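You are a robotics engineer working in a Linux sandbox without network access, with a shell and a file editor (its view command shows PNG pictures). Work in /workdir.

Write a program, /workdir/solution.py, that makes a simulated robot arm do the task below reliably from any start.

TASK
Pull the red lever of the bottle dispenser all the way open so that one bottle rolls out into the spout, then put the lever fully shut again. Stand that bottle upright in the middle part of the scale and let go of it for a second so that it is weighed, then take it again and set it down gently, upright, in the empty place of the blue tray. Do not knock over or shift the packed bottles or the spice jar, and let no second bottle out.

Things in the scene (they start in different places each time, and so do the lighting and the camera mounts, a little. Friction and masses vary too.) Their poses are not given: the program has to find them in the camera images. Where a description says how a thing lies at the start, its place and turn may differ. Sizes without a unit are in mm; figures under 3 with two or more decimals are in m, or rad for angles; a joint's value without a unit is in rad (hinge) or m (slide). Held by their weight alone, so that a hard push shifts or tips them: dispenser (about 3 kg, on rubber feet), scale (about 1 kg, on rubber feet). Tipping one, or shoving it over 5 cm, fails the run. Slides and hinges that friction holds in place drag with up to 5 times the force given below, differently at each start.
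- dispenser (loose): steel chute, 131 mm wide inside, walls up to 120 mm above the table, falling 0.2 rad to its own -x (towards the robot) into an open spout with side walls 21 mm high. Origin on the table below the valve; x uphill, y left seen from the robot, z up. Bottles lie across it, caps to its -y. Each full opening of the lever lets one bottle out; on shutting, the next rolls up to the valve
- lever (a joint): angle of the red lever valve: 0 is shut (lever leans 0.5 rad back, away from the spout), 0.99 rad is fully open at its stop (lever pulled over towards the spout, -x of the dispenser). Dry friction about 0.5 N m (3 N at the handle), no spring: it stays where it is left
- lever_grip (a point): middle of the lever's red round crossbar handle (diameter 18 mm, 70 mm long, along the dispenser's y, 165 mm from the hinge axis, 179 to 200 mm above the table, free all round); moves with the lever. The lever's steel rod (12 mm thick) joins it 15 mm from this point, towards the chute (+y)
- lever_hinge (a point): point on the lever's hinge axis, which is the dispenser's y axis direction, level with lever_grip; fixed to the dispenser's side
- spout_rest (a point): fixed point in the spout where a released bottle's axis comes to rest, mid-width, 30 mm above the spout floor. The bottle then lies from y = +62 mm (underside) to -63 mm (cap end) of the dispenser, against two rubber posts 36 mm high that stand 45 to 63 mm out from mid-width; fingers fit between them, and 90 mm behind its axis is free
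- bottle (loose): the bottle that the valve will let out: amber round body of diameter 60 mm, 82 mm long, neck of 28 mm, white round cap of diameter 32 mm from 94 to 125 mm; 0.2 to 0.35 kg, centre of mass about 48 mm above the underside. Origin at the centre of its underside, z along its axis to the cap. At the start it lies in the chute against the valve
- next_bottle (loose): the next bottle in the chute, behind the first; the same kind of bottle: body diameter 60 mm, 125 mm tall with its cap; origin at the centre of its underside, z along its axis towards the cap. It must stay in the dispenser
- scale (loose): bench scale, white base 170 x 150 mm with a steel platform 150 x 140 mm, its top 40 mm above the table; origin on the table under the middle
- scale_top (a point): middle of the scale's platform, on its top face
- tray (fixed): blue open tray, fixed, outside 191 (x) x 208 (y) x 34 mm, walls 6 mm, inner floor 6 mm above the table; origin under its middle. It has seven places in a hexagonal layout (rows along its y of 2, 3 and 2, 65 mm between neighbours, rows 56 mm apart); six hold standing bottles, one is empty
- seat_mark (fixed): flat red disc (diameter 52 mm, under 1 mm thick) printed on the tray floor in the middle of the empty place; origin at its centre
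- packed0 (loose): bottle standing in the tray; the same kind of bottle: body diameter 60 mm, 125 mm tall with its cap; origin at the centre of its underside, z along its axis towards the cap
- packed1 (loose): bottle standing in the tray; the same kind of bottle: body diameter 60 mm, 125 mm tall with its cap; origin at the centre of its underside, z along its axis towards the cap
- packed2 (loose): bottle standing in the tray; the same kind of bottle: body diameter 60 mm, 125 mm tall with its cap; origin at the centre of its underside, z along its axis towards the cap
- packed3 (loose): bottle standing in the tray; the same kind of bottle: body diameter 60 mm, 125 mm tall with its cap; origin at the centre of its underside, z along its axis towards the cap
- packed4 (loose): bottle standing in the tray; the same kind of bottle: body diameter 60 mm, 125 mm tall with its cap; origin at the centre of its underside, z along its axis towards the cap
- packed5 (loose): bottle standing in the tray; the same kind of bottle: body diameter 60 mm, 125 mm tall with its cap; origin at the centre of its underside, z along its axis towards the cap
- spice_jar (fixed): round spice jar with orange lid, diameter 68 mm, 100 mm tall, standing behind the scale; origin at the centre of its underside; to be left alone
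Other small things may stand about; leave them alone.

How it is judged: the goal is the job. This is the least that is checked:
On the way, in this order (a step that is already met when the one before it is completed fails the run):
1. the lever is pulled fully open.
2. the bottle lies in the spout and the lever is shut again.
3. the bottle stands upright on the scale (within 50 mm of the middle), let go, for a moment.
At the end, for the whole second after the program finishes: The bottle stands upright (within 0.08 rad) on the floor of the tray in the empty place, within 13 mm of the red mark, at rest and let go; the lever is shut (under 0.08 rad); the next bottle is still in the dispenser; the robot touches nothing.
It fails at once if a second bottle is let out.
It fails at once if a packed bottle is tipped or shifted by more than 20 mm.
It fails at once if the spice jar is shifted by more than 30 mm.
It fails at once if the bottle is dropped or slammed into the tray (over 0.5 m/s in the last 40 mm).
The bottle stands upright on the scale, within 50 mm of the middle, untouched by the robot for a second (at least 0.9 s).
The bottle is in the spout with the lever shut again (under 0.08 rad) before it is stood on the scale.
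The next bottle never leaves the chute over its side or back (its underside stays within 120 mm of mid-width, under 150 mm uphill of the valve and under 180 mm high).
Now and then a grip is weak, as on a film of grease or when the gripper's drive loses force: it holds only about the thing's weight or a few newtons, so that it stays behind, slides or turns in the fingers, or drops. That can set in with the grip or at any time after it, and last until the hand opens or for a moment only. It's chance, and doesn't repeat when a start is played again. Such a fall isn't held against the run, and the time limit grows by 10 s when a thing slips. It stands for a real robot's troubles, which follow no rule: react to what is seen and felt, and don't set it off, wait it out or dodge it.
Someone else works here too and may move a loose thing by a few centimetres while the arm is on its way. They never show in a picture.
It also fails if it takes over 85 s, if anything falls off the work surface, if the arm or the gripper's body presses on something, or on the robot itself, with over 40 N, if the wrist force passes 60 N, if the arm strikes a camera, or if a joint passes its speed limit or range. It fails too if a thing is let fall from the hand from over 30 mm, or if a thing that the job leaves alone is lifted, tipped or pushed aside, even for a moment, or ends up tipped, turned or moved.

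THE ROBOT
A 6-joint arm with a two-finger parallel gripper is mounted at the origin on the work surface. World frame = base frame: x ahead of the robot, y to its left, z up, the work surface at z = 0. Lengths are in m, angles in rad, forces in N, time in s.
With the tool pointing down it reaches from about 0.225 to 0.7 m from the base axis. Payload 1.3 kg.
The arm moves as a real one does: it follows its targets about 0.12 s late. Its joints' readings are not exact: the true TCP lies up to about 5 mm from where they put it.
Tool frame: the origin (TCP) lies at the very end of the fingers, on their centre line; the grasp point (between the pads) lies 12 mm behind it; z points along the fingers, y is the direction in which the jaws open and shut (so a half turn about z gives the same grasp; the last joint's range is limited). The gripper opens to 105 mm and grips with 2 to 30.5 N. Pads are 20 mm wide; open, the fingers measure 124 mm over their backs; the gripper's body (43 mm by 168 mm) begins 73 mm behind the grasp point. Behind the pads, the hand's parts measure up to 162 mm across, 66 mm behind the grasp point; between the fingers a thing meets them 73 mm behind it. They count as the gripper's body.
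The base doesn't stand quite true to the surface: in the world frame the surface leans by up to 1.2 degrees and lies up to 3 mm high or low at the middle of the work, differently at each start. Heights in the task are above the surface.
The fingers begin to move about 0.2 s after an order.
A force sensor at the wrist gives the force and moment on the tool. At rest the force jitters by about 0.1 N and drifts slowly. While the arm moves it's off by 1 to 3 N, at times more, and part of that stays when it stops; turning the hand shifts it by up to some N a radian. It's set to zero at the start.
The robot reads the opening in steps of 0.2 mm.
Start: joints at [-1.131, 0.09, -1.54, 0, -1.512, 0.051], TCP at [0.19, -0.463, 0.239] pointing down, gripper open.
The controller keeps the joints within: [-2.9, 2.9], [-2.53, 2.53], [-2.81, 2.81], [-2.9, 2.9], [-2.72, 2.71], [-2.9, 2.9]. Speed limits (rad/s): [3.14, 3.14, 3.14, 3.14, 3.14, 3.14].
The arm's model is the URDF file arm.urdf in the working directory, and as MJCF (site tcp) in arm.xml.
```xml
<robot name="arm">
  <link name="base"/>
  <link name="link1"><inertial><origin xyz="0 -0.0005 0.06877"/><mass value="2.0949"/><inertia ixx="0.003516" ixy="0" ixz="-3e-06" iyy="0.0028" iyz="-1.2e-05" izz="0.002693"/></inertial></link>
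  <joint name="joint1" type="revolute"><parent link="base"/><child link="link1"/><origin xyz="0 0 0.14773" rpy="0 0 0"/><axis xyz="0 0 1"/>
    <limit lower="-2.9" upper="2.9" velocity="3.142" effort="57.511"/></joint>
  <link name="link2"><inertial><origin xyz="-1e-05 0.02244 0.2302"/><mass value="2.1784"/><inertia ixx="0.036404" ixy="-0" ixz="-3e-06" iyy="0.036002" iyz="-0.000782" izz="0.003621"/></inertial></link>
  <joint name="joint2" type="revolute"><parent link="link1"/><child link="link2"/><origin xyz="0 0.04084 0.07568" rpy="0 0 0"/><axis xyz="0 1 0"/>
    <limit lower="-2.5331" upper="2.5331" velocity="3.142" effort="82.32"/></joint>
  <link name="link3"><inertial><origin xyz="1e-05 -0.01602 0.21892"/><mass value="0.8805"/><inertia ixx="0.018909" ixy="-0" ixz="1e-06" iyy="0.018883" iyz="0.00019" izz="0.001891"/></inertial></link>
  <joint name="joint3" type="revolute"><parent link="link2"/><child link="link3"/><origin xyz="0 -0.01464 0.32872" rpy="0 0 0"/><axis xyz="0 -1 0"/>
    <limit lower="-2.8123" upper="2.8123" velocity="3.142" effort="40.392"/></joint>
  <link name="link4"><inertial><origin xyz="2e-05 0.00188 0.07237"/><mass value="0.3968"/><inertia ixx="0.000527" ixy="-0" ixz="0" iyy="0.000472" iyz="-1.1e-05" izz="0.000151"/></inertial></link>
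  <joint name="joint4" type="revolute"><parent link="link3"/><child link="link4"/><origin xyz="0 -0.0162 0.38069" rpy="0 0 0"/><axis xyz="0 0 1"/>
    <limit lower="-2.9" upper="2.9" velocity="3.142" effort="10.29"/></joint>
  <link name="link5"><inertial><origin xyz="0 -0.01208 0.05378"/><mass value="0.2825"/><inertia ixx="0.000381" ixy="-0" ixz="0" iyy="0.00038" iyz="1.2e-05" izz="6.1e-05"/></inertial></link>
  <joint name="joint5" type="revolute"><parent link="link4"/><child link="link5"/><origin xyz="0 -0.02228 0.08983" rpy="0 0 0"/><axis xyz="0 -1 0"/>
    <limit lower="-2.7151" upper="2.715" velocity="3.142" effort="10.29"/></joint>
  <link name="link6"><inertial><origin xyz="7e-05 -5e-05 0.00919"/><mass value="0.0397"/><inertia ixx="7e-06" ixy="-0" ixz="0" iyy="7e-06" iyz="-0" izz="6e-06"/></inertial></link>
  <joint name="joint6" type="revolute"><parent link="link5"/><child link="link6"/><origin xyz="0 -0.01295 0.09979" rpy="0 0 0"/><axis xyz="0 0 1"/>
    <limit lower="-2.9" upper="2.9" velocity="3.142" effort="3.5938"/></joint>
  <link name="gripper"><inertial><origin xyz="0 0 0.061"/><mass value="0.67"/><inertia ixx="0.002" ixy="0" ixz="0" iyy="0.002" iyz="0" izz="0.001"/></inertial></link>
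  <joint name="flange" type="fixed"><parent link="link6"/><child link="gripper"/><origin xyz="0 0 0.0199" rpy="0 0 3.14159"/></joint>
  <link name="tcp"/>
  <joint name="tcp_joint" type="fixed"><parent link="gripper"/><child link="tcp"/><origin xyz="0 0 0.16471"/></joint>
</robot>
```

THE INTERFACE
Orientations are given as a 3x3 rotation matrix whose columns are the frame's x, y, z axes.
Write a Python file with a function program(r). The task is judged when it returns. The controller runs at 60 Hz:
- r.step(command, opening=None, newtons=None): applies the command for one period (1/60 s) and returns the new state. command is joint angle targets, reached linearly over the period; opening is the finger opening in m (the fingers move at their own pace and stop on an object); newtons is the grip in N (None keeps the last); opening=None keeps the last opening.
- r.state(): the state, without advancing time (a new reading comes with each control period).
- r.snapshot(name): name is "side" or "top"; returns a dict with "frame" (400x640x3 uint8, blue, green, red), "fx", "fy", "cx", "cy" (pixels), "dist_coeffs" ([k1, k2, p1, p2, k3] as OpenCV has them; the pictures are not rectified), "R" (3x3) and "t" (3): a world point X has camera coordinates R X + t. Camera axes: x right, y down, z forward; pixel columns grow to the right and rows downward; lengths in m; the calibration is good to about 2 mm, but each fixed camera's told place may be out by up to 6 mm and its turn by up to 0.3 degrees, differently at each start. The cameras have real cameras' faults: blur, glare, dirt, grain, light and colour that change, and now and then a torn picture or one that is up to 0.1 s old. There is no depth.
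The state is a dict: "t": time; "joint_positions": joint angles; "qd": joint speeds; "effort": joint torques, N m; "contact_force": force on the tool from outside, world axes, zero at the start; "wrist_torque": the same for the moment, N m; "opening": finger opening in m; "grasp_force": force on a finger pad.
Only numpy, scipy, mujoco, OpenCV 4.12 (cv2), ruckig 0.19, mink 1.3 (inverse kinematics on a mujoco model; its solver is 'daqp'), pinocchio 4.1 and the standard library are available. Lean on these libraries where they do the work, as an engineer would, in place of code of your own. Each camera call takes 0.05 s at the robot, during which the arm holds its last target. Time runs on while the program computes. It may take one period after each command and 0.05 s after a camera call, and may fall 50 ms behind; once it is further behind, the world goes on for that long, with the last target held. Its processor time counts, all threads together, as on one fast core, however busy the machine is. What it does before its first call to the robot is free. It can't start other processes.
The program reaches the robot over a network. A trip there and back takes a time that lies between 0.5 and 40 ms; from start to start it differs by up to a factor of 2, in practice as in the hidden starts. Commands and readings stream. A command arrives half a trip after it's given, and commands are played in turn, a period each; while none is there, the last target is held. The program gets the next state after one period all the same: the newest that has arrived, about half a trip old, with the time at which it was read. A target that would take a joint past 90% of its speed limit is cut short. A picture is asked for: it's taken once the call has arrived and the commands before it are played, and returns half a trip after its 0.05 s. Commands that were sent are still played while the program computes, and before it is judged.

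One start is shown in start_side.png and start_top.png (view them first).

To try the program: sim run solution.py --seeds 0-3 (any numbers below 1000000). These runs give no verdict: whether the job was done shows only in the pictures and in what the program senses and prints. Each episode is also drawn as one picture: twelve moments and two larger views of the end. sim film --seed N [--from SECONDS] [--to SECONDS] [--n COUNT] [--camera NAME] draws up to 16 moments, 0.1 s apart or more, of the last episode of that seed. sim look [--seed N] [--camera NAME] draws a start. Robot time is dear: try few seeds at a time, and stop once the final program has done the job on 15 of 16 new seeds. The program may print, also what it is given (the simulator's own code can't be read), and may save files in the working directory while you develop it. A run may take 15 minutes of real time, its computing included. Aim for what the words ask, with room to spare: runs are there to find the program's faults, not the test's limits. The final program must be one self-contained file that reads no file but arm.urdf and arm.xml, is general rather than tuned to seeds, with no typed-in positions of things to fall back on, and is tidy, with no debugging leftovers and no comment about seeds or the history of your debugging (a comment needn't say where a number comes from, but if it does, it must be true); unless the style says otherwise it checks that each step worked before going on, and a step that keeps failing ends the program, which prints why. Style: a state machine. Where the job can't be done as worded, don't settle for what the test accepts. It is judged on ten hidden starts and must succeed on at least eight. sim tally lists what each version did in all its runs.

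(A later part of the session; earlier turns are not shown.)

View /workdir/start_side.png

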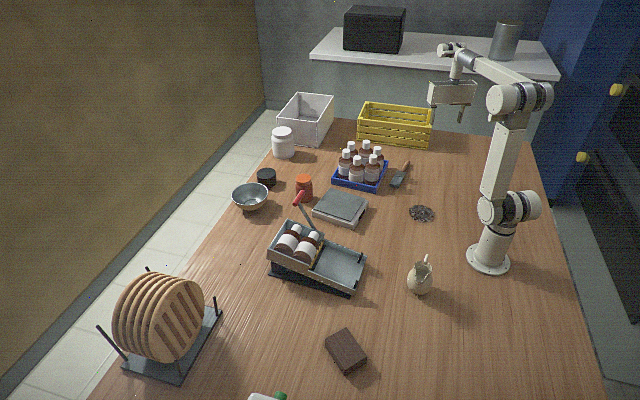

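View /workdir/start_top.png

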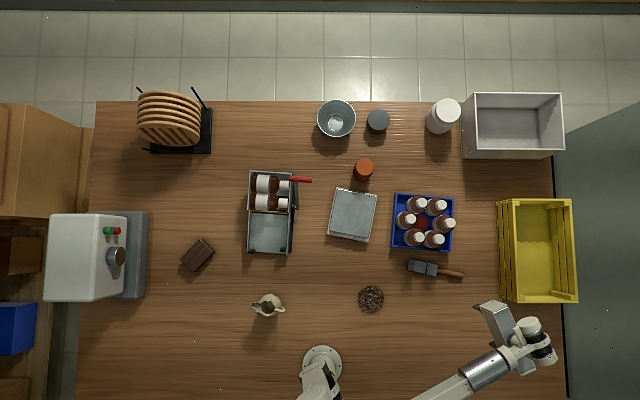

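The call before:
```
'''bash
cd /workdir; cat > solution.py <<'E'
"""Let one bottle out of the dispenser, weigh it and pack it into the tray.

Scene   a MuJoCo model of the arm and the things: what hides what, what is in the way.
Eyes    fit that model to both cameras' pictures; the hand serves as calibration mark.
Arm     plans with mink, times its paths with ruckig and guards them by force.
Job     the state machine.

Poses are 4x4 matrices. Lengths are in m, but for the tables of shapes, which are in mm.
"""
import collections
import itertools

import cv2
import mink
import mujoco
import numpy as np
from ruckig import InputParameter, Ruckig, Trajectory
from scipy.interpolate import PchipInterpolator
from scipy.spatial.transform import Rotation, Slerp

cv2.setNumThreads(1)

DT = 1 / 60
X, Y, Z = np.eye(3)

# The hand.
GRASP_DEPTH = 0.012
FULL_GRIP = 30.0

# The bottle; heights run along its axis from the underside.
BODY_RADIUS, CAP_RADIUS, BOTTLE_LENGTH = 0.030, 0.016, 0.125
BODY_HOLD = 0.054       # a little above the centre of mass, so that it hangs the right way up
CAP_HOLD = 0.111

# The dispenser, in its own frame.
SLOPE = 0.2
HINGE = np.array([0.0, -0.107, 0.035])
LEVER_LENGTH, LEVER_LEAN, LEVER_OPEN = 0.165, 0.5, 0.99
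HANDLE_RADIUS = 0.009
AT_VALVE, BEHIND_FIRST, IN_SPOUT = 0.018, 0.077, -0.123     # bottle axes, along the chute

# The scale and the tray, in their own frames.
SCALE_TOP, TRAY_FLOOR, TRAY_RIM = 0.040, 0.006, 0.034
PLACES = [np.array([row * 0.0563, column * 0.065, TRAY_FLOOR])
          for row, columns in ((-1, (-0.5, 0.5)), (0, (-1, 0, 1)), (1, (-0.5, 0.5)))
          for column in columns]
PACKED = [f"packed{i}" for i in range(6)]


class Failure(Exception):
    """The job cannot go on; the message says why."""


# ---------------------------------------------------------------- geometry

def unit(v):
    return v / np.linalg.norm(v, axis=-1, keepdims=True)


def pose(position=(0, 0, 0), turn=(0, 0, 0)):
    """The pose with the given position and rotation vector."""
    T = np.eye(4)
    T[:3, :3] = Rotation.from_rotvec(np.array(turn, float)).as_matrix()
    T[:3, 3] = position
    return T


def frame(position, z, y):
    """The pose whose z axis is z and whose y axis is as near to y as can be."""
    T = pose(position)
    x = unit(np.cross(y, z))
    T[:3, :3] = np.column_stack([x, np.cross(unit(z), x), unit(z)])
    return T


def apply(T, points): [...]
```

            freer = self._fit([name], pivot, usual + unusual, **options)
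            if freer[0] > score + 0.04:
                score, motion = freer
        self.scene.put(name, motion @ T)
        return score

    def bottle_near(self, T, reach, name="bottle"):
        """Looks for a resting bottle near pose T and returns the score."""
        middle = apply(T, BODY_HOLD * Z)
        usual = [slide(X, reach), slide(Y, reach), slide(Z)]
        if is_upright(T):
            T, unusual = pose(T[:3, 3]), [spin(X, 0, 0.15), spin(Y, 0, 0.15)]
        else:
            usual.append(spin(Z, 0.3 if reach > 0.02 else 0, 0.1))
            unusual = [spin(unit(np.cross(T[:3, 2], Z)), 0, 0.2)]
        self._fit_bottle(name, T, middle, usual, [])
        T = self.scene[name]
        usual = [freedom._replace(reach=0) for freedom in usual]
        return self._fit_bottle(name, T, apply(T, BODY_HOLD * Z), usual, unusual)

    def bottle_in_hand(self, reach):
        """Refits the held bottle, which can slide between the pads and turn about the jaws' axis."""
        tool = self.scene["gripper"]
        pads = apply(tool, -GRASP_DEPTH * Z)
        for reach, turn in ((reach, 0.9), (0, 0)):
            usual = [slide(tool[:3, 0], reach), slide(tool[:3, 2], reach)]
            score = self._fit_bottle("bottle", self.scene["bottle"], pads, usual, [spin(tool[:3, 1], turn, 0.1)])
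        return score

    def find_bottle(self, likely):
        """Looks at the likely poses, then on the scale, then all over the table."""
        found = [(self.bottle_near(T, 0.03), self.scene["bottle"]) for T in likely]
        last_seen = likely[0][:3, 3]
        areas = [(apply(self.scene["scale"], SCALE_TOP * Z), (0.08, 0.08))]
        areas += [(middle + self.scene["table"][2, 3] * Z, self.TILE)
                  for middle in sorted(self.TILES, key=lambda m: abs(m[1] - last_seen[1]))]
        for middle, size in areas:
            if max(f[0] for f in found) > self.BOTTLE_SEEN + 0.15:
                break
            lying = [pose(middle + BODY_RADIUS * Z, heading * Z) @ pose(-BODY_HOLD * X, np.pi / 2 * Y)
                     for heading in np.arange(6) * np.pi / 3]
            for T in [pose(middle)] + lying:
                self.scene.put("bottle", T)
                freedoms = [slide(X, size[0], 0.014), slide(Y, size[1], 0.014),
                            spin(Z, 0 if is_upright(T) else 0.42, 0.21)]
                fit = Fit(self.scene, self.views, ["bottle"], middle, freedoms)
                self.scene.put("bottle", NOWHERE)
                T = fit.search(starts=2, bare_at=middle[2])[1] @ T
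                found.append((self.bottle_near(T, 0), self.scene["bottle"]))
        others = [self.scene[name] for name in PACKED + ["next_bottle"]]
        score, T = max((f for f in found if all(displacement(f[1], other) > 0.04 for other in others)),
                       key=lambda f: f[0], default=(0, NOWHERE))
        self.scene.put("bottle", T)
        return score


# ---------------------------------------------------------------- the arm

def profile(distance, speed, ramp):
    """The positions, one for each period, of a smooth move from rest at 0 to rest at `distance`."""
    limits = InputParameter(1)
    limits.target_position = [distance]
    limits.max_velocity = [speed]
    limits.max_acceleration = [speed / ramp]
    limits.max_jerk = [4 * speed / ramp ** 2]
    trajectory = Trajectory(1)
    Ruckig(1).calculate(limits, trajectory)
    times = np.arange(1, int(trajectory.duration / DT) + 2) * DT
    return [trajectory.at_time(min(t, trajectory.duration))[0][0] for t in times]


class Arm:
    """Moves the arm and the fingers, and knows how the bottle is held."""

    JOINT_SPEEDS = np.array([1.0, 1.0, 1.2, 1.6, 1.6, 2.1])

    def __init__(self, robot, scene):
        self.robot, self.scene = robot, scene
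        model = mujoco.MjModel.from_xml_path("arm.xml")
        self.range = model.jnt_range[:, 1] - 0.08
        self.configuration = mink.Configuration(model)
        self.task = mink.FrameTask("tcp", "site", position_cost=1.0, orientation_cost=0.3)
        self.state = robot.state()
        self.q = np.array(self.state["joint_positions"])
        self.forces = collections.deque([np.array(self.state["contact_force"])], maxlen=12)
        self.grip = None            # the held bottle's pose in the tool's frame
        self.held_width = None

    # ---- kinematics and planning

    def tool(self, q=None):
        """The tool's pose at q, or as last commanded."""
        self.configuration.update(self.q if q is None else q)
        return self.configuration.get_transform_frame_to_world("tcp", "site").as_matrix()

    def measured_tool(self):
        return self.tool(np.array(self.state["joint_positions"]))

    def solve(self, T, q):
        """Joint angles near q that put the tool at T, or None."""
        self.configuration.update(q)
        self.task.set_target(mink.SE3.from_matrix(T))
        for _ in range(20):
            step = mink.solve_ik(self.configuration, [self.task], 1.0, "daqp", damping=1e-5, limits=[])
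            size = np.abs(step).max()
            self.configuration.integrate_inplace(step / max(1, size / 0.4), 1.0)
            if size < 1e-3:
                q = self.configuration.q
                return q if (np.abs(q) < self.range).all() else None
        return None

    def posture(self, T):
        """Joint angles, with the elbow up, that put the tool at T, or None."""
        wrist = apply(T, -0.28 * Z)
        q = np.array([np.arctan2(wrist[1], wrist[0]), 0.2, -1.7, 0, -1.2, 0])
        turn = within(self.tool(q), T)
        q[5] = np.arctan2(turn[1, 0] - turn[0, 1], turn[0, 0] + turn[1, 1])
        return self.solve(T, q)

    def line(self, q, T):
        """The joint path on which the tool goes straight from q to T, or None."""
        start = self.tool(q)
        turning = Slerp([0, 1], Rotation.from_matrix([start[:3, :3], T[:3, :3]]))
        offset = T[:3, 3] - start[:3, 3]
        path = [q]
        for share in np.linspace(0, 1, int(np.linalg.norm(offset) / 0.02) + 2)[1:]:
            q = self.solve(pose(start[:3, 3] + share * offset, turning(share).as_rotvec()), q)
            if q is None or np.abs(q - path[-1]).max() > 0.6:
                return None
            path.append(q)
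        return np.array(path)

    def clearance(self, path, opening, enough, with_bottle=True):
        """The least gap, up to `enough`, that the arm and its load leave to all else on a joint path."""
        scene = self.scene
        hand = scene.geoms("link4", "link5", "gripper")
        things = [name for name in THING_SHAPES if name != "bottle"]
        movers = np.r_[hand, scene.geoms("link3")]
        obstacles = scene.geoms(*things, "link1")
        if with_bottle and self.grip is not None:
            movers = np.r_[movers, scene.geoms("bottle")]
        elif with_bottle:
            obstacles = np.r_[obstacles, scene.geoms("bottle")]
        upper_arm = scene.geoms("link2")
        for q in path:
            scene.put_arm(q, opening, self.grip)
            enough = min(scene.gap(movers, obstacles, enough), scene.gap(hand, upper_arm, enough))
            if enough <= 0:
                break
        self.update_scene()
        return enough

    def route(self, goal, opening):
        """A free joint path to the joint angles `goal`, as direct as can be, or None."""
        margin = 0.8 * self.clearance([self.q, goal], opening, 0.03)
        shares = np.linspace(0, 1, 31)
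        for up, inward in ((0, 0), (0.03, 0), (0.03, 0.05), (0.07, 0), (0.07, 0.05), (0.12, 0), (0.2, 0.05)):
            knots = [self.q]
            for share in (0.25, 0.75):
                q = self.q + share * (goal - self.q)
                T = self.tool(q)
                knots.append(self.solve(pose(up * Z - inward * unit(T[:3, 3] * (1, 1, 0))) @ T, q))
            if all(q is not None for q in knots):
                path = PchipInterpolator([0, 0.25, 0.75, 1], knots + [goal])(shares)
                if self.clearance(path, opening, 0.03) >= margin > 0:
                    return path
        return None

    # ---- sensing

    def update_scene(self):
        self.scene.put_arm(self.state["joint_positions"], self.state["opening"], self.grip)

    def force(self, periods=3):
        return np.mean(list(self.forces)[-periods:], axis=0)

    def slipped(self):
        return self.grip is not None and abs(self.state["opening"] - self.held_width) > 0.003

    # ---- motion

    def step(self, q, **fingers):
        self.q = q
        self.state = self.robot.step(q, **fingers)
        self.forces.append(np.array(self.state["contact_force"]))

    def wait(self, seconds):
        for _ in range(round(seconds / DT)):
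            self.step(self.q)

    def relax(self):
        """Makes the place where the arm is its target, so that it stops pressing."""
        self.step(np.array(self.state["joint_positions"]))

    def follow(self, path, speed, ramp, blocked):
        """Runs along a joint path. Returns False if `blocked(change of force)` or a slip stopped it."""
        positions = np.array([self.tool(q)[:3, 3] for q in path])
        durations = np.maximum(np.linalg.norm(np.diff(positions, axis=0), axis=1) / speed,
                               np.abs(np.diff(path, axis=0) / self.JOINT_SPEEDS).max(axis=1))
        times = np.r_[0, np.cumsum(durations + 1e-6)]
        targets = PchipInterpolator(times, path)(profile(times[-1], 1.0, ramp))
        tare = self.force(8)
        for q in [*targets, *[path[-1]] * 8]:       # the arm arrives some periods late
            self.step(q)
            if blocked(self.force() - tare) or self.slipped():
                self.relax()
                return False
        return True

    def travel(self, path):
        speed = 0.5 if self.grip is None else 0.3
        return self.follow(path, speed, 0.4, lambda force: np.linalg.norm(force) > 20)

    def straight(self, T, speed, limit=12.0):
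        """Moves the tool straight to T, unless it meets over `limit` newtons against its way."""
        path = self.line(self.q, T)
        if path is None:
            raise Failure("a straight move leaves the arm's reach")
        way = unit(T[:3, 3] - self.tool()[:3, 3] + 1e-9)
        return self.follow(path, speed, 0.25, lambda force: -force @ way > limit or np.linalg.norm(force) > 25)

    def set_fingers(self, opening, wait=True):
        """Orders an opening and, if asked, waits until the fingers stand still."""
        self.step(self.q, opening=opening, newtons=FULL_GRIP)
        if wait:
            self.wait(0.35)
            for _ in range(15):
                before = self.state["opening"]
                self.wait(0.1)
                if abs(self.state["opening"] - before) < 0.0005:
                    break

    def let_go(self, opening):
        self.grip = None
        self.set_fingers(opening)


# ---------------------------------------------------------------- the job

def hold(height, tilt, flipped):
    """The tool's pose in the bottle's frame: pads at `height`, coming from the cap at `tilt` to the axis."""
    pads = frame(height * Z, np.sin(tilt) * X - np.cos(tilt) * Z, -Y if flipped else Y)
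    return pads @ pose(GRASP_DEPTH * Z)


class Job:
    """The state machine. Each state does one step, checks it, and returns the next state."""

    TRIES = 4               # how often the same thing may go wrong
    CAGE = 0.036            # the opening in which the lever's handle can turn and slide
    WIDE = 0.095
    WEIGHING_TIME = 1.5

    def __init__(self, robot):
        self.scene = Scene()
        self.eyes = Eyes(robot, self.scene)
        self.arm = Arm(robot, self.scene)
        self.setbacks = collections.Counter()
        self.place = None           # the empty place, in the tray's frame
        self.lever_angle = 0.0
        self.lever_flip = None
        self.released = False       # the bottle has come out of the valve
        self.weighed = False
        self.aim = np.zeros(3)      # correction of the aim at the empty place, learnt by touch

    def run(self):
        state = self.survey
        while state:
            self.say(state.__name__)
            state = state()

    def say(self, message):
        print(f"{self.arm.state['t']:5.1f} s  {message}")

    def setback(self, trouble, state):
        """Notes what went wrong and goes on with `state`, unless it has gone wrong too often."""
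        self.say(trouble)
        self.setbacks[trouble] += 1
        if self.setbacks[trouble] >= self.TRIES:
            raise Failure(f"{trouble} ({self.TRIES} times)")
        return state

    def look(self):
        self.arm.wait(0.15)
        self.arm.update_scene()
        self.eyes.capture()

    def seat(self):
        return self.scene["tray"] @ pose(self.place)

    def scale_top(self):
        return self.scene["scale"] @ pose(SCALE_TOP * Z)

    def spout(self):
        return self.scene["dispenser"] @ in_chute(IN_SPOUT)

    def stands_on(self, spot, tolerance):
        offset = within(spot, self.scene["bottle"])[:3, 3]
        return is_upright(self.scene["bottle"]) and np.hypot(*offset[:2]) < tolerance and abs(offset[2]) < 0.012

    # ---- finding the things

    def survey(self):
        self.look()
        things = [
            {"dispenser": pose(), "lever": lever_frame(0),
             "bottle": in_chute(AT_VALVE), "next_bottle": in_chute(BEHIND_FIRST)},
            {"tray": pose(), **{name: pose(place) for name, place in zip(PACKED, PLACES[:3] + PLACES[4:])}},
            {"scale": pose()}]
        for name in THING_SHAPES:
            self.scene.put(name, NOWHERE)
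        for parts in things:
            if not self.eyes.locate(parts):
                return self.setback(f"the {next(iter(parts))} is not to be seen", self.survey)
        self.eyes.locate({"jar": pose()}, turn=0)
        self.place = self.eyes.empty_place()
        self.scene.put("table", pose(np.mean([self.scene[name][2, 3] for name in ("dispenser", "scale")]) * Z))
        return self.reach_lever

    def track_dispenser(self):
        """Refits the dispenser and its lever; returns how far the handle is from where it was thought."""
        before = apply(self.scene["lever"], LEVER_LENGTH * Z)
        riders = ["lever", "next_bottle"] + ([] if self.released else ["bottle"])
        if not self.eyes.track(["dispenser"], 0.06, riders):
            return np.inf
        self.lever_angle = self.eyes.lever_angle()
        return np.linalg.norm(apply(self.scene["lever"], LEVER_LENGTH * Z) - before)

    # ---- the lever

    def lever_tool(self, angle, lead=0.0, outward=0.0):
        """The tool's pose round the handle's free end, `lead` ahead of it along the dispenser's x."""
        handle = apply(lever_frame(angle), (0, -0.016, LEVER_LENGTH + outward)) + lead * X
        pads = frame(handle, (0, np.sin(0.45), -np.cos(0.45)), -X if self.lever_flip else X)
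        return self.scene["dispenser"] @ pads @ pose(0.018 * Z)

    def reach_lever(self):
        """Brings the fingers to either side of the handle."""
        arm = self.arm
        postures = {}
        for self.lever_flip in (False, True):
            q = arm.posture(backed_off(self.lever_tool(self.lever_angle), 0.06))
            if q is not None:
                postures[self.lever_flip] = q
        if not postures:
            raise Failure("the lever is out of reach")
        self.lever_flip = min(postures, key=lambda flip: abs(postures[flip][5] - arm.q[5]))
        arm.set_fingers(0.07, wait=False)
        path = arm.route(postures[self.lever_flip], 0.07)
        if path is None or not arm.travel(path):
            return self.setback("the way to the lever is blocked", self.withdraw(self.reach_lever))
        self.look()
        if self.track_dispenser() > 0.015:
            return self.setback("the lever is not where it was", self.reach_lever)
        arrived = arm.straight(self.lever_tool(self.lever_angle), 0.1, limit=8)
        self.look()
        if self.track_dispenser() > 0.005 or not arrived:
            return self.setback("the fingers missed the handle", self.withdraw(self.reach_lever))
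        arm.set_fingers(self.CAGE)
        return self.shut_lever if self.released else self.open_lever

    def swing_lever(self, stop):
        """Pushes the handle along its arc until it meets its stop, and gives way to radial forces."""
        arm, dispenser = self.arm, self.scene["dispenser"]
        sense = 1 if stop > 0 else -1
        lead = -sense * (self.CAGE / 2 - HANDLE_RADIUS)
        tare = arm.force(12)
        start = self.lever_angle - sense * 0.06
        arm.straight(self.lever_tool(self.lever_angle, lead + sense * 0.006), 0.1)
        start, near = self.lever_angle - sense * 0.035, stop - sense * 0.09
        near = near if sense * (near - start) > 0 else start
        angles = np.r_[start + np.array(profile(near - start, 0.6, 0.3)),
                       near + np.array(profile(stop + sense * 0.09 - near, 0.15, 0.15))]
        outward, drags = 0.0, []
        for angle in angles:
            q = arm.solve(self.lever_tool(angle, lead, outward), arm.q)
            if q is None:
                raise Failure("the lever's arc leaves the arm's reach")
            arm.step(q)
            drag, _, radial = (arm.force() - tare) @ (dispenser @ lever_frame(angle))[:3, :3]
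            drag *= sense
            outward = np.clip(outward + 0.001 * (radial - 1.0) * DT, -0.006, 0.010)
            to_go = sense * (stop - angle)
            if 0.03 < to_go < 0.2:
                drags.append(drag)
            if drag > 32 or (to_go < 0.03 and drag > np.percentile(drags or [drag], 75) + 4):
                break
        pads = within(dispenser, arm.measured_tool()) @ pose(-0.018 * Z)
        self.lever_angle = LEVER_LEAN - np.arcsin(np.clip((pads[0, 3] - lead) / LEVER_LENGTH, -1, 1))
        self.say(f"DBG drag {np.percentile(drags or [0], 75):.1f} end {drag:.1f} to_go {to_go:.3f} angle {self.lever_angle:.3f} outward {outward*1000:.1f}")
        arm.relax()
        arm.straight(self.lever_tool(self.lever_angle), 0.1)
        self.look()
        self.scene.put("lever", dispenser @ lever_frame(self.lever_angle))
        return self.track_dispenser()

    def open_lever(self):
        self.scene.put("next_bottle", self.scene["dispenser"] @ in_chute(BEHIND_FIRST - 0.02))
        self.scene.put("bottle", self.spout())
        lost = self.swing_lever(LEVER_OPEN) > 0.012
        if self.lever_angle < LEVER_OPEN - 0.05:
            again = self.withdraw(self.reach_lever) if lost else self.open_lever
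            return self.setback("the lever did not open fully", again)
        return self.await_bottle

    def await_bottle(self):
        """The lever stays open until the bottle is seen in the spout: it is opened only once."""
        if self.eyes.bottle_near(self.spout(), 0.012) < Eyes.BOTTLE_SEEN:
            self.arm.wait(0.5)
            self.look()
            return self.setback("no bottle has rolled into the spout", self.await_bottle)
        self.released = True
        return self.shut_lever

    def shut_lever(self):
        self.scene.put("next_bottle", self.scene["dispenser"] @ in_chute(AT_VALVE))
        lost = self.swing_lever(0.0) > 0.012
        if self.lever_angle > 0.04:
            again = self.withdraw(self.reach_lever) if lost else self.shut_lever
            return self.setback("the lever did not shut", again)
        self.arm.set_fingers(0.06, wait=False)
        return self.withdraw(self.find_bottle if self.weighed else self.pick_bottle)

    # ---- the bottle

    def withdraw(self, state):
        """Backs the hand out, upwards if it holds the bottle; then `state` follows."""
        arm = self.arm
        tool = arm.tool()
        for distance in (0.07, 0.03):
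            T = backed_off(tool, distance) if arm.grip is None else raised(tool, distance)
            if arm.line(arm.q, T) is not None:
                arm.straight(T, 0.2, limit=20)
                break
        return state

    def plan(self, bottle, holds, standoff, opening):
        """A hold of the bottle at pose `bottle`, turned about its axis, and the route to its standoff pose.

        At a standing bottle the hand best comes from the robot's right, where both cameras
        see past it; at a lying one, from above.
        """
        arm = self.arm
        heading = np.arctan2(bottle[1, 3], bottle[0, 3]) + np.radians(70)
        best_way = np.array([np.cos(heading), np.sin(heading), 0]) if is_upright(bottle) else -Z
        options = []
        for (rank, held), turn in itertools.product(enumerate(holds), np.linspace(0, 2 * np.pi, 48, False)):
            T = bottle @ pose(turn=turn * Z) @ held
            if T[2, 2] < -0.3 and (is_upright(bottle) or abs(T[2, 1]) < 0.5):
                options.append((-T[:3, 2] @ best_way + 0.1 * (rank // 2), T))
        options.sort(key=lambda option: option[0])
        reachable = []
        for margin in (0.010, 0.003):
            free = []
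            for index, (cost, T) in enumerate(options[:90]):
                if index == len(reachable):
                    q = arm.posture(standoff(T))
                    reachable.append(None if q is None else arm.line(q, T))
                descent = reachable[index]
                if descent is not None and arm.clearance(descent[::-1], opening, margin, False) >= margin:
                    free.append((cost + 0.01 * abs(descent[0, 5] - arm.q[5]), T, descent[0]))
                    if len(free) == 4:
                        break
            for _, T, q in sorted(free, key=lambda option: option[0]):
                path = arm.route(q, max(opening, arm.state["opening"]))
                if path is not None:
                    return T, path
        return None, None

    def refit_bottle(self, reach):
        """Looks at the resting bottle; returns how far it is from where it was thought to be."""
        before = self.scene["bottle"]
        self.look()
        if self.eyes.bottle_near(before, reach) < Eyes.BOTTLE_SEEN:
            self.scene.put("bottle", before)
            return np.inf
        return displacement(before, self.scene["bottle"])

    def find_bottle(self):
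        """Lifts the hand out of the cameras' way and looks for the bottle everywhere."""
        arm = self.arm
        last_seen = self.scene["bottle"]
        arm.let_go(self.WIDE)
        self.withdraw(None)
        bearing = (-0.9, 0.9)[self.setbacks["the bottle is not to be seen"] % 2]
        lookout = arm.posture(pose(turn=bearing * Z) @ frame((0.38, 0, 0.3), -Z, X))
        path = arm.route(lookout, self.WIDE)
        if path is None or not arm.travel(path):
            return self.setback("the way to the lookout is blocked", self.find_bottle)
        self.look()
        self.scene.put("bottle", NOWHERE)
        self.track_dispenser()
        self.eyes.track(["scale"], 0.06)
        if self.eyes.find_bottle([last_seen, self.spout(), self.seat()]) < Eyes.BOTTLE_SEEN:
            self.scene.put("bottle", last_seen)
            return self.setback("the bottle is not to be seen", self.find_bottle)
        if self.weighed and self.stands_on(self.seat(), 0.008):
            return self.verify
        return self.pick_bottle

    def pick_bottle(self):
        """Takes a lying bottle by its body and a standing one by its cap."""
        arm, scene = self.arm, self.scene
        standing = is_upright(scene["bottle"])
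        if standing:
            height, width, tilts = CAP_HOLD, 2 * CAP_RADIUS, (0.5, 0.2)
            opening = 0.05 if self.stands_on(self.seat(), 0.1) else self.WIDE
        else:
            height, width, tilts, opening = BODY_HOLD, 2 * BODY_RADIUS, (0.8, 1.0, 0.55), 0.084
        holds = [hold(height, tilt, flipped) for tilt in tilts for flipped in (False, True)]
        grasp, path = self.plan(scene["bottle"], holds, lambda T: backed_off(T, 0.08), opening)
        if path is None:
            return self.setback("the bottle cannot be reached", self.find_bottle)
        arm.set_fingers(opening, wait=False)
        if not arm.travel(path):
            return self.setback("the way to the bottle is blocked", self.find_bottle)

        held = within(scene["bottle"], grasp)
        moved = self.refit_bottle(0.05)
        if moved > 0.012:
            self.track_dispenser()
            self.eyes.track(["scale"], 0.06)
            return self.setback("the bottle is not where it was",
                                self.pick_bottle if moved < np.inf else self.find_bottle)
        arrived = arm.straight(scene["bottle"] @ held, 0.1, limit=7)
        moved = self.refit_bottle(0.03)
        if moved > 0.008 or not arrived:
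            return self.setback("the fingers missed the bottle",
                                self.withdraw(self.pick_bottle if moved < np.inf else self.find_bottle))

        arm.set_fingers(0.0)
        if abs(arm.state["opening"] - width) > 0.005:
            return self.setback("the fingers did not close on the bottle", self.find_bottle)
        grip = within(arm.measured_tool(), scene["bottle"])
        arm.grip = frame(grip[:3, 3] * (1, 0, 1), grip[:3, 2] * (1, 0, 1), Y)
        arm.held_width = arm.state["opening"]
        to_tray = standing and self.weighed
        tallest = scene["tray"][2, 3] + TRAY_FLOOR + BOTTLE_LENGTH if to_tray else scene["scale"][2, 3] + SCALE_TOP
        lift = max(tallest + 0.03 - scene["bottle"][2, 3], 0.04 if standing else 0.08)
        if not arm.straight(raised(arm.tool(), lift), 0.2, limit=20):
            return self.setback("the lift was disturbed", self.check_grip)
        return self.pack_bottle if to_tray else self.stand_on_scale

    def refit_grip(self, reach):
        """Looks at how the bottle lies in the hand; returns False if it is not there."""
        arm = self.arm
        if arm.state["opening"] < 0.02 or self.eyes.bottle_in_hand(reach) < Eyes.BOTTLE_SEEN - 0.15:
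            return False
        arm.grip = within(self.scene["gripper"], self.scene["bottle"])
        arm.held_width = arm.state["opening"]
        return True

    def check_grip(self):
        """After a slip or a bump: is the bottle still held, and how?"""
        self.arm.wait(0.3)
        self.look()
        if self.arm.state["opening"] < 0.02:
            return self.setback("the bottle has left the hand", self.find_bottle)
        if not self.refit_grip(0.06):
            return self.setback("the bottle is not to be seen in the hand", self.check_grip)
        by_cap = self.arm.held_width < BODY_RADIUS + CAP_RADIUS
        return self.pack_bottle if self.weighed and by_cap else self.stand_on_scale

    def carry(self, target, height, opening):
        """Brings the held bottle `height` above the pose `target`; returns None if there is no way."""
        arm = self.arm
        _, path = self.plan(target, [np.linalg.inv(arm.grip)], lambda T: raised(T, height), opening)
        return None if path is None else arm.travel(path)

    def tool_for(self, target):
        """The tool's pose that brings the held bottle to `target` with the least turn."""
        now = self.arm.tool() @ self.arm.grip
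        return frame(target[:3, 3], target[:3, 2], now[:3, 1]) @ np.linalg.inv(self.arm.grip)

    def set_down(self, target, speed):
        """Lowers the bottle until it is borne; returns how high above `target` that was."""
        arm = self.arm
        for _ in range(3):
            arm.wait(0.15)
            free = arm.force(8)
            touched = not arm.straight(raised(self.tool_for(target), -0.008), speed, limit=3.5)
            height = (arm.measured_tool() @ arm.grip)[2, 3] - target[2, 3]
            if not touched or height < 0.005 or arm.slipped():
                break
            arm.step(arm.solve(raised(arm.tool(), -0.001), arm.q))
            arm.wait(0.3)
            if (arm.force(8) - free)[2] > 2.5:      # a real contact lasts when the arm stands still
                break
        self.say(f"DBG touched {touched} height {height*1000:.1f} force {np.round(arm.force()-free,1)}")
        return height

    def stand_on_scale(self):
        arm = self.arm
        arrived = self.carry(self.scale_top(), 0.045, self.WIDE)
        if arrived is None:
            return self.setback("the bottle cannot be stood up as it is held", self.lay_in_spout)
        if not arrived:
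            return self.setback("the carry to the scale was disturbed", self.check_grip)
        self.look()
        before = self.scene["bottle"], self.scale_top()
        if not self.refit_grip(0.03):
            return self.setback("the bottle is not where it was held", self.check_grip)
        if not self.eyes.track(["scale"], 0.06):
            return self.setback("the scale is not to be seen", self.stand_on_scale)
        if max(displacement(before[0], self.scene["bottle"]), displacement(before[1], self.scale_top())) > 0.015:
            return self.setback("the bottle or the scale has shifted", self.stand_on_scale)
        if not arm.straight(raised(self.tool_for(self.scale_top()), 0.012), 0.06, limit=6):
            return self.setback("the bottle met something over the scale", self.withdraw(self.check_grip))
        height = self.set_down(self.scale_top(), 0.02)
        if arm.slipped() or height > 0.010:
            return self.setback("the bottle did not come down on the scale", self.withdraw(self.check_grip))
        arm.update_scene()
        arm.let_go(self.WIDE)
        return self.withdraw(self.weigh)

    def lay_in_spout(self):
        """Puts back a bottle that has turned too far in the hand, to take it anew."""
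        if not self.carry(self.spout(), 0.06, 0.075):
            return self.setback("the bottle cannot be laid back", self.check_grip)
        self.set_down(self.spout(), 0.04)
        self.arm.update_scene()
        self.arm.let_go(0.075)
        return self.withdraw(self.pick_bottle)

    def weigh(self):
        """Leaves the bottle alone on the scale, and sees that it stands in the middle part."""
        start = self.arm.state["t"]
        if self.refit_bottle(0.03) == np.inf:
            return self.setback("the bottle did not stay on the scale", self.find_bottle)
        self.eyes.track(["scale"], 0.06)
        if not self.stands_on(self.scale_top(), 0.04):
            return self.setback("the bottle does not stand in the middle of the scale", self.pick_bottle)
        while self.arm.state["t"] < start + self.WEIGHING_TIME:
            self.arm.wait(DT)
        self.weighed = True
        return self.pick_bottle

    def pack_bottle(self):
        """Lowers the bottle into the empty place, aiming anew above the caps and between them."""
        arm = self.arm
        if not self.carry(self.seat(), BOTTLE_LENGTH + 0.03, 0.048):
            return self.setback("the carry to the tray was disturbed", self.check_grip)
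        for height in (0.105, None):
            self.look()
            if not self.refit_grip(0.018):
                return self.setback("the bottle is not where it was held", self.check_grip)
            if not self.eyes.track(["tray"] + PACKED, 0.006):
                return self.setback("the tray is not to be seen", self.withdraw(self.pack_bottle))
            # The tray's wall is nearer to an outer place than its neighbours are.
            target = self.scene["tray"] @ pose(self.place * (0.987, 0.987, 1) + self.aim)
            if not arm.straight(raised(self.tool_for(target), 0.105), 0.08, limit=6):
                return self.setback("the bottle met something over the tray", self.withdraw(self.check_grip))
        height = self.set_down(target, 0.03)
        if arm.slipped():
            return self.setback("the bottle slipped on its way into the tray", self.check_grip)
        if height > 0.010:
            return self.setback("the bottle caught on its way into the tray", self.back_out(height))
        arm.update_scene()
        arm.let_go(0.048)
        arm.straight(raised(arm.tool(), 0.07), 0.15, limit=20)
        return self.verify

    def back_out(self, height):
        """Lifts a bottle that has caught at `height`, and aims away from what it met."""
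        arm = self.arm
        pressed = arm.force(8)
        arm.straight(raised(arm.tool(), 0.005), 0.05)
        arm.wait(0.2)
        push = (pressed - arm.force(8)) @ self.scene["tray"][:3, :3] * (1, 1, 0)
        if height < TRAY_RIM + 0.005 and self.place[:2].any():
            self.aim -= 0.002 * unit(self.place * (1, 1, 0))
        elif np.linalg.norm(push) > 0.7:
            self.aim += 0.002 * unit(push)
        arm.straight(raised(arm.tool(), BOTTLE_LENGTH + 0.025 - height), 0.08)
        return self.check_grip

    def verify(self):
        if self.refit_bottle(0.012) == np.inf:
            return self.setback("the bottle is not to be seen in the tray", self.find_bottle)
        self.eyes.track(["tray"] + PACKED, 0.006)
        if not self.stands_on(self.seat(), 0.009):
            return self.setback("the bottle does not stand in its place", self.pick_bottle)
        self.track_dispenser()
        if self.lever_angle > 0.06:
            return self.setback("the lever is not shut", self.reach_lever)
        miss = np.linalg.norm(within(self.seat(), self.scene["bottle"])[:2, 3])
        self.say(f"done: the bottle stands {1000 * miss:.1f} mm from the mark, "
                 f"the lever is at {self.lever_angle:.3f} rad")
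        return None


def program(r):
    try:
        Job(r).run()
    except Failure as failure:
        print(f"stopped: {failure}")
E
cat > dev/off.py <<'E'
"""offline replay helpers"""
import sys,pickle,time,numpy as np,cv2
sys.path.insert(0,'/workdir')
import solution as S
from solution import *
Q0=np.array([-1.1315,.0909,-1.5415,0,-1.5115,.0505])
class Fake:
    def __init__(s,d,q=Q0,o=.105): s.set(d,q,o)
    def set(s,d,q,o): s.d=d;s.i=0;s.q=q;s.o=o
    def state(s): return dict(t=0,joint_positions=s.q,opening=s.o,contact_force=np.zeros(3))
    def step(s,q,**k): return s.state()
    def snapshot(s,n): s.i+=1; return s.d[n][s.i%len(s.d[n])]
def overlay(scene,view,raw,names,f=4,pad=15,gain=1.1,box_=None):
    P,_=scene.outline(names,view.eye,.004)
    px=view.pixels(P) if len(P) else view.pixels(scene[names[0]][None,:3,3])
    x0,y0=np.maximum(px.min(0)-pad,0).astype(int);x1,y1=(px.max(0)+pad).astype(int)
    if box_: x0,y0,x1,y1=box_
    raw=cv2.copyMakeBorder(raw,0,200,0,200,0)
    z=cv2.resize(np.clip(raw[y0:y1,x0:x1]*gain,0,255).astype(np.uint8),None,fx=f,fy=f,interpolation=cv2.INTER_CUBIC)
    for u,v in px: cv2.circle(z,(int(((u-x0+.5)*f-.5)*8),int(((v-y0+.5)*f-.5)*8)),4,(0,255,0),-1,cv2.LINE_AA,3)
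    return z
def tile(ims,c):
    h=max(i.shape[0] for i in ims);w=max(i.shape[1] for i in ims)
    ims=[cv2.copyMakeBorder(i,0,h-i.shape[0],0,w-i.shape[1],0) for i in ims]; ims+=[ims[0]*0]*(-len(ims)%c)
    return np.vstack([np.hstack(ims[j:j+c]) for j in range(0,len(ims),c)])
def fmt(T): return f"{np.round(T[:3,3]*1000,1)} yaw {np.arctan2(T[1,0],T[0,0]):.3f} z {np.round(T[:3,2],2)}"
np.set_printoptions(suppress=True,linewidth=200)
E
cat > dev/t6.py <<'E'
exec(open('dev/off.py').read())
ims=[]
for i in range(12):
    d=pickle.load(open(f'data/s{i}.pkl','rb'));J=Job(Fake(d));t=time.process_time();n=J.survey();t=time.process_time()-t
    sc=J.scene
    print(i,n.__name__,round(t,2),J.place,*[(k,np.round(sc[k][:3,3]*1000)) for k in('dispenser','tray','scale','jar')])
    ims.append(overlay(sc,J.eyes.views[0],d['top'][0]['frame'],['dispenser','scale','jar','lever']+PACKED,f=2,box_=(190,110,500,300)))
    t=time.process_time();m=J.track_dispenser();t=time.process_time()-t
    print('   lever',round(J.lever_angle,3),round(m*1000,1),round(t,2),'next',round(J.eyes.bottle_near(sc['next_bottle'],.012,'next_bottle'),2),'packed',[round(J.eyes.bottle_near(sc[p],0,p),2) for p in PACKED],
      'absent: spout/scale/seat',[round(J.eyes.bottle_near(T,r),2) for T,r in((J.spout(),.012),(J.scale_top(),.05),(J.seat(),.012))])
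cv2.imwrite('z1.png',tile(ims,3))
E
OMP_NUM_THREADS=1 OPENBLAS_NUM_THREADS=1 python3 dev/t6.py
```

View /workdir/z1.png

```text
0 reach_lever 1.88 [ 0.0563 -0.0325  0.006 ] ('dispenser', array([525., 268.,   3.])) ('tray', array([ 568., -278.,   -4.])) ('scale', array([630., -51.,   0.])) ('jar', array([ 563., -270.,    2.]))
   lever -0.003 1.5 0.1 next 0.78 packed [0.88, 0.8, 0.88, 0.61, 0.76, 0.79] absent: spout/scale/seat [0.41, 0.28, 0.53]
1 reach_lever 1.71 [ 0.    -0.065  0.006] ('dispenser', array([604., 134.,  -6.])) ('tray', array([ 510., -386.,   -3.])) ('scale', array([ 460., -110.,   -1.])) ('jar', array([ 694., -180.,   -7.]))
   lever 0.004 0.9 0.11 next 0.86 packed [0.89, 0.9, 0.9, 0.88, 0.87, 0.84] absent: spout/scale/seat [0.4, 0.33, 0.59]
2 reach_lever 2.12 [0.    0.    0.006] ('dispenser', array([550., 169.,   2.])) ('tray', array([ 508., -285.,   -4.])) ('scale', array([521., -52.,   1.])) ('jar', array([ 512., -216.,    6.]))
   lever -0.001 1.3 0.14 next 0.86 packed [0.9, 0.88, 0.94, 0.6, 0.93, 0.93] absent: spout/scale/seat [0.37, 0.43, 0.52]
3 reach_lever 1.66 [0.    0.    0.006] ('dispenser', array([472., 305.,  -8.])) ('tray', array([ 427., -229.,  -10.])) ('scale', array([516.,  37.,  -8.])) ('jar', array([708.,  31.,  -5.]))
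   lever 0.011 2.7 0.14 next 0.85 packed [0.83, 0.82, 0.8, 0.8, 0.87, 0.84] absent: spout/scale/seat [0.35, 0.31, 0.44]
4 reach_lever 1.7 [0.    0.    0.006] ('dispenser', array([496., 324.,  -2.])) ('tray', array([ 626., -301.,   -3.])) ('scale', array([432., 105.,   1.])) ('jar', array([210., 184.,   2.]))
   lever -0.019 1.7 0.12 next 0.83 packed [0.87, 0.77, 0.81, 0.77, 0.9, 0.81] absent: spout/scale/seat [0.33, 0.38, 0.54]
5 reach_lever 2.03 [-0.0563  0.0325  0.006 ] ('dispenser', array([546., 319.,   2.])) ('tray', array([ 626., -312.,   -8.])) ('scale', array([568., -66.,  -2.])) ('jar', array([ 780., -143.,   -8.]))
   lever 0.004 0.9 0.14 next 0.86 packed [0.82, 0.79, 0.8, 0.83, 0.81, 0.82] absent: spout/scale/seat [0.36, 0.36, 0.33]
6 reach_lever 1.99 [0.0563 0.0325 0.006 ] ('dispenser', array([525., 267.,   3.])) ('tray', array([ 541., -349.,    2.])) ('scale', array([426.,  52.,   3.])) ('jar', array([686., -30.,   1.]))
   lever 0.025 3.8 0.14 next 0.84 packed [0.93, 0.79, 0.91, 0.93, 0.74, 0.82] absent: spout/scale/seat [0.4, 0.37, 0.41]
7 reach_lever 1.84 [0.    0.    0.006] ('dispenser', array([505., 329.,   4.])) ('tray', array([ 667., -226.,   -4.])) ('scale', array([563.,  91.,  -1.])) ('jar', array([204., 184.,  -4.]))
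   lever -0.012 6.7 0.17 next 0.85 packed [0.88, 0.83, 0.81, 0.79, 0.83, 0.81] absent: spout/scale/seat [0.35, 0.26, 0.59]
8 reach_lever 1.8 [ 0.0563 -0.0325  0.006 ] ('dispenser', array([592., 190.,  -6.])) ('tray', array([ 459., -316.,   -2.])) ('scale', array([432., -74.,  -2.])) ('jar', array([ 703., -200.,   -6.]))
   lever -0.015 1.5 0.2 next 0.84 packed [0.88, 0.79, 0.86, 0.82, 0.78, 0.75] absent: spout/scale/seat [0.43, 0.29, 0.54]
9 reach_lever 2.05 [0.    0.065 0.006] ('dispenser', array([546., 287.,  -6.])) ('tray', array([ 575., -276.,   -3.])) ('scale', array([424.,  48.,  -1.])) ('jar', array([ 498., -176.,    0.]))
   lever -0.02 1.7 0.18 next 0.83 packed [0.87, 0.88, 0.87, 0.84, 0.85, 0.83] absent: spout/scale/seat [0.37, 0.35, 0.39]
10 reach_lever 1.92 [0.    0.    0.006] ('dispenser', array([502., 234.,   0.])) ('tray', array([ 450., -317.,   -4.])) ('scale', array([496.,   5.,  -1.])) ('jar', array([ 423., -413.,    0.]))
   lever -0.02 1.6 0.17 next 0.84 packed [0.91, 0.83, 0.87, 0.81, 0.93, 0.8] absent: spout/scale/seat [0.37, 0.33, 0.53]
11 reach_lever 2.0 [ 0.0563 -0.0325  0.006 ] ('dispenser', array([501., 332.,  -6.])) ('tray', array([ 497., -170.,   -6.])) ('scale', array([492.,  44.,  -7.])) ('jar', array([ 432., -159.,   -0.]))
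   lever 0.015 3.2 0.14 next 0.85 packed [0.71, 0.75, 0.72, 0.78, 0.75, 0.75] absent: spout/scale/seat [0.34, 0.32, 0.41]
```

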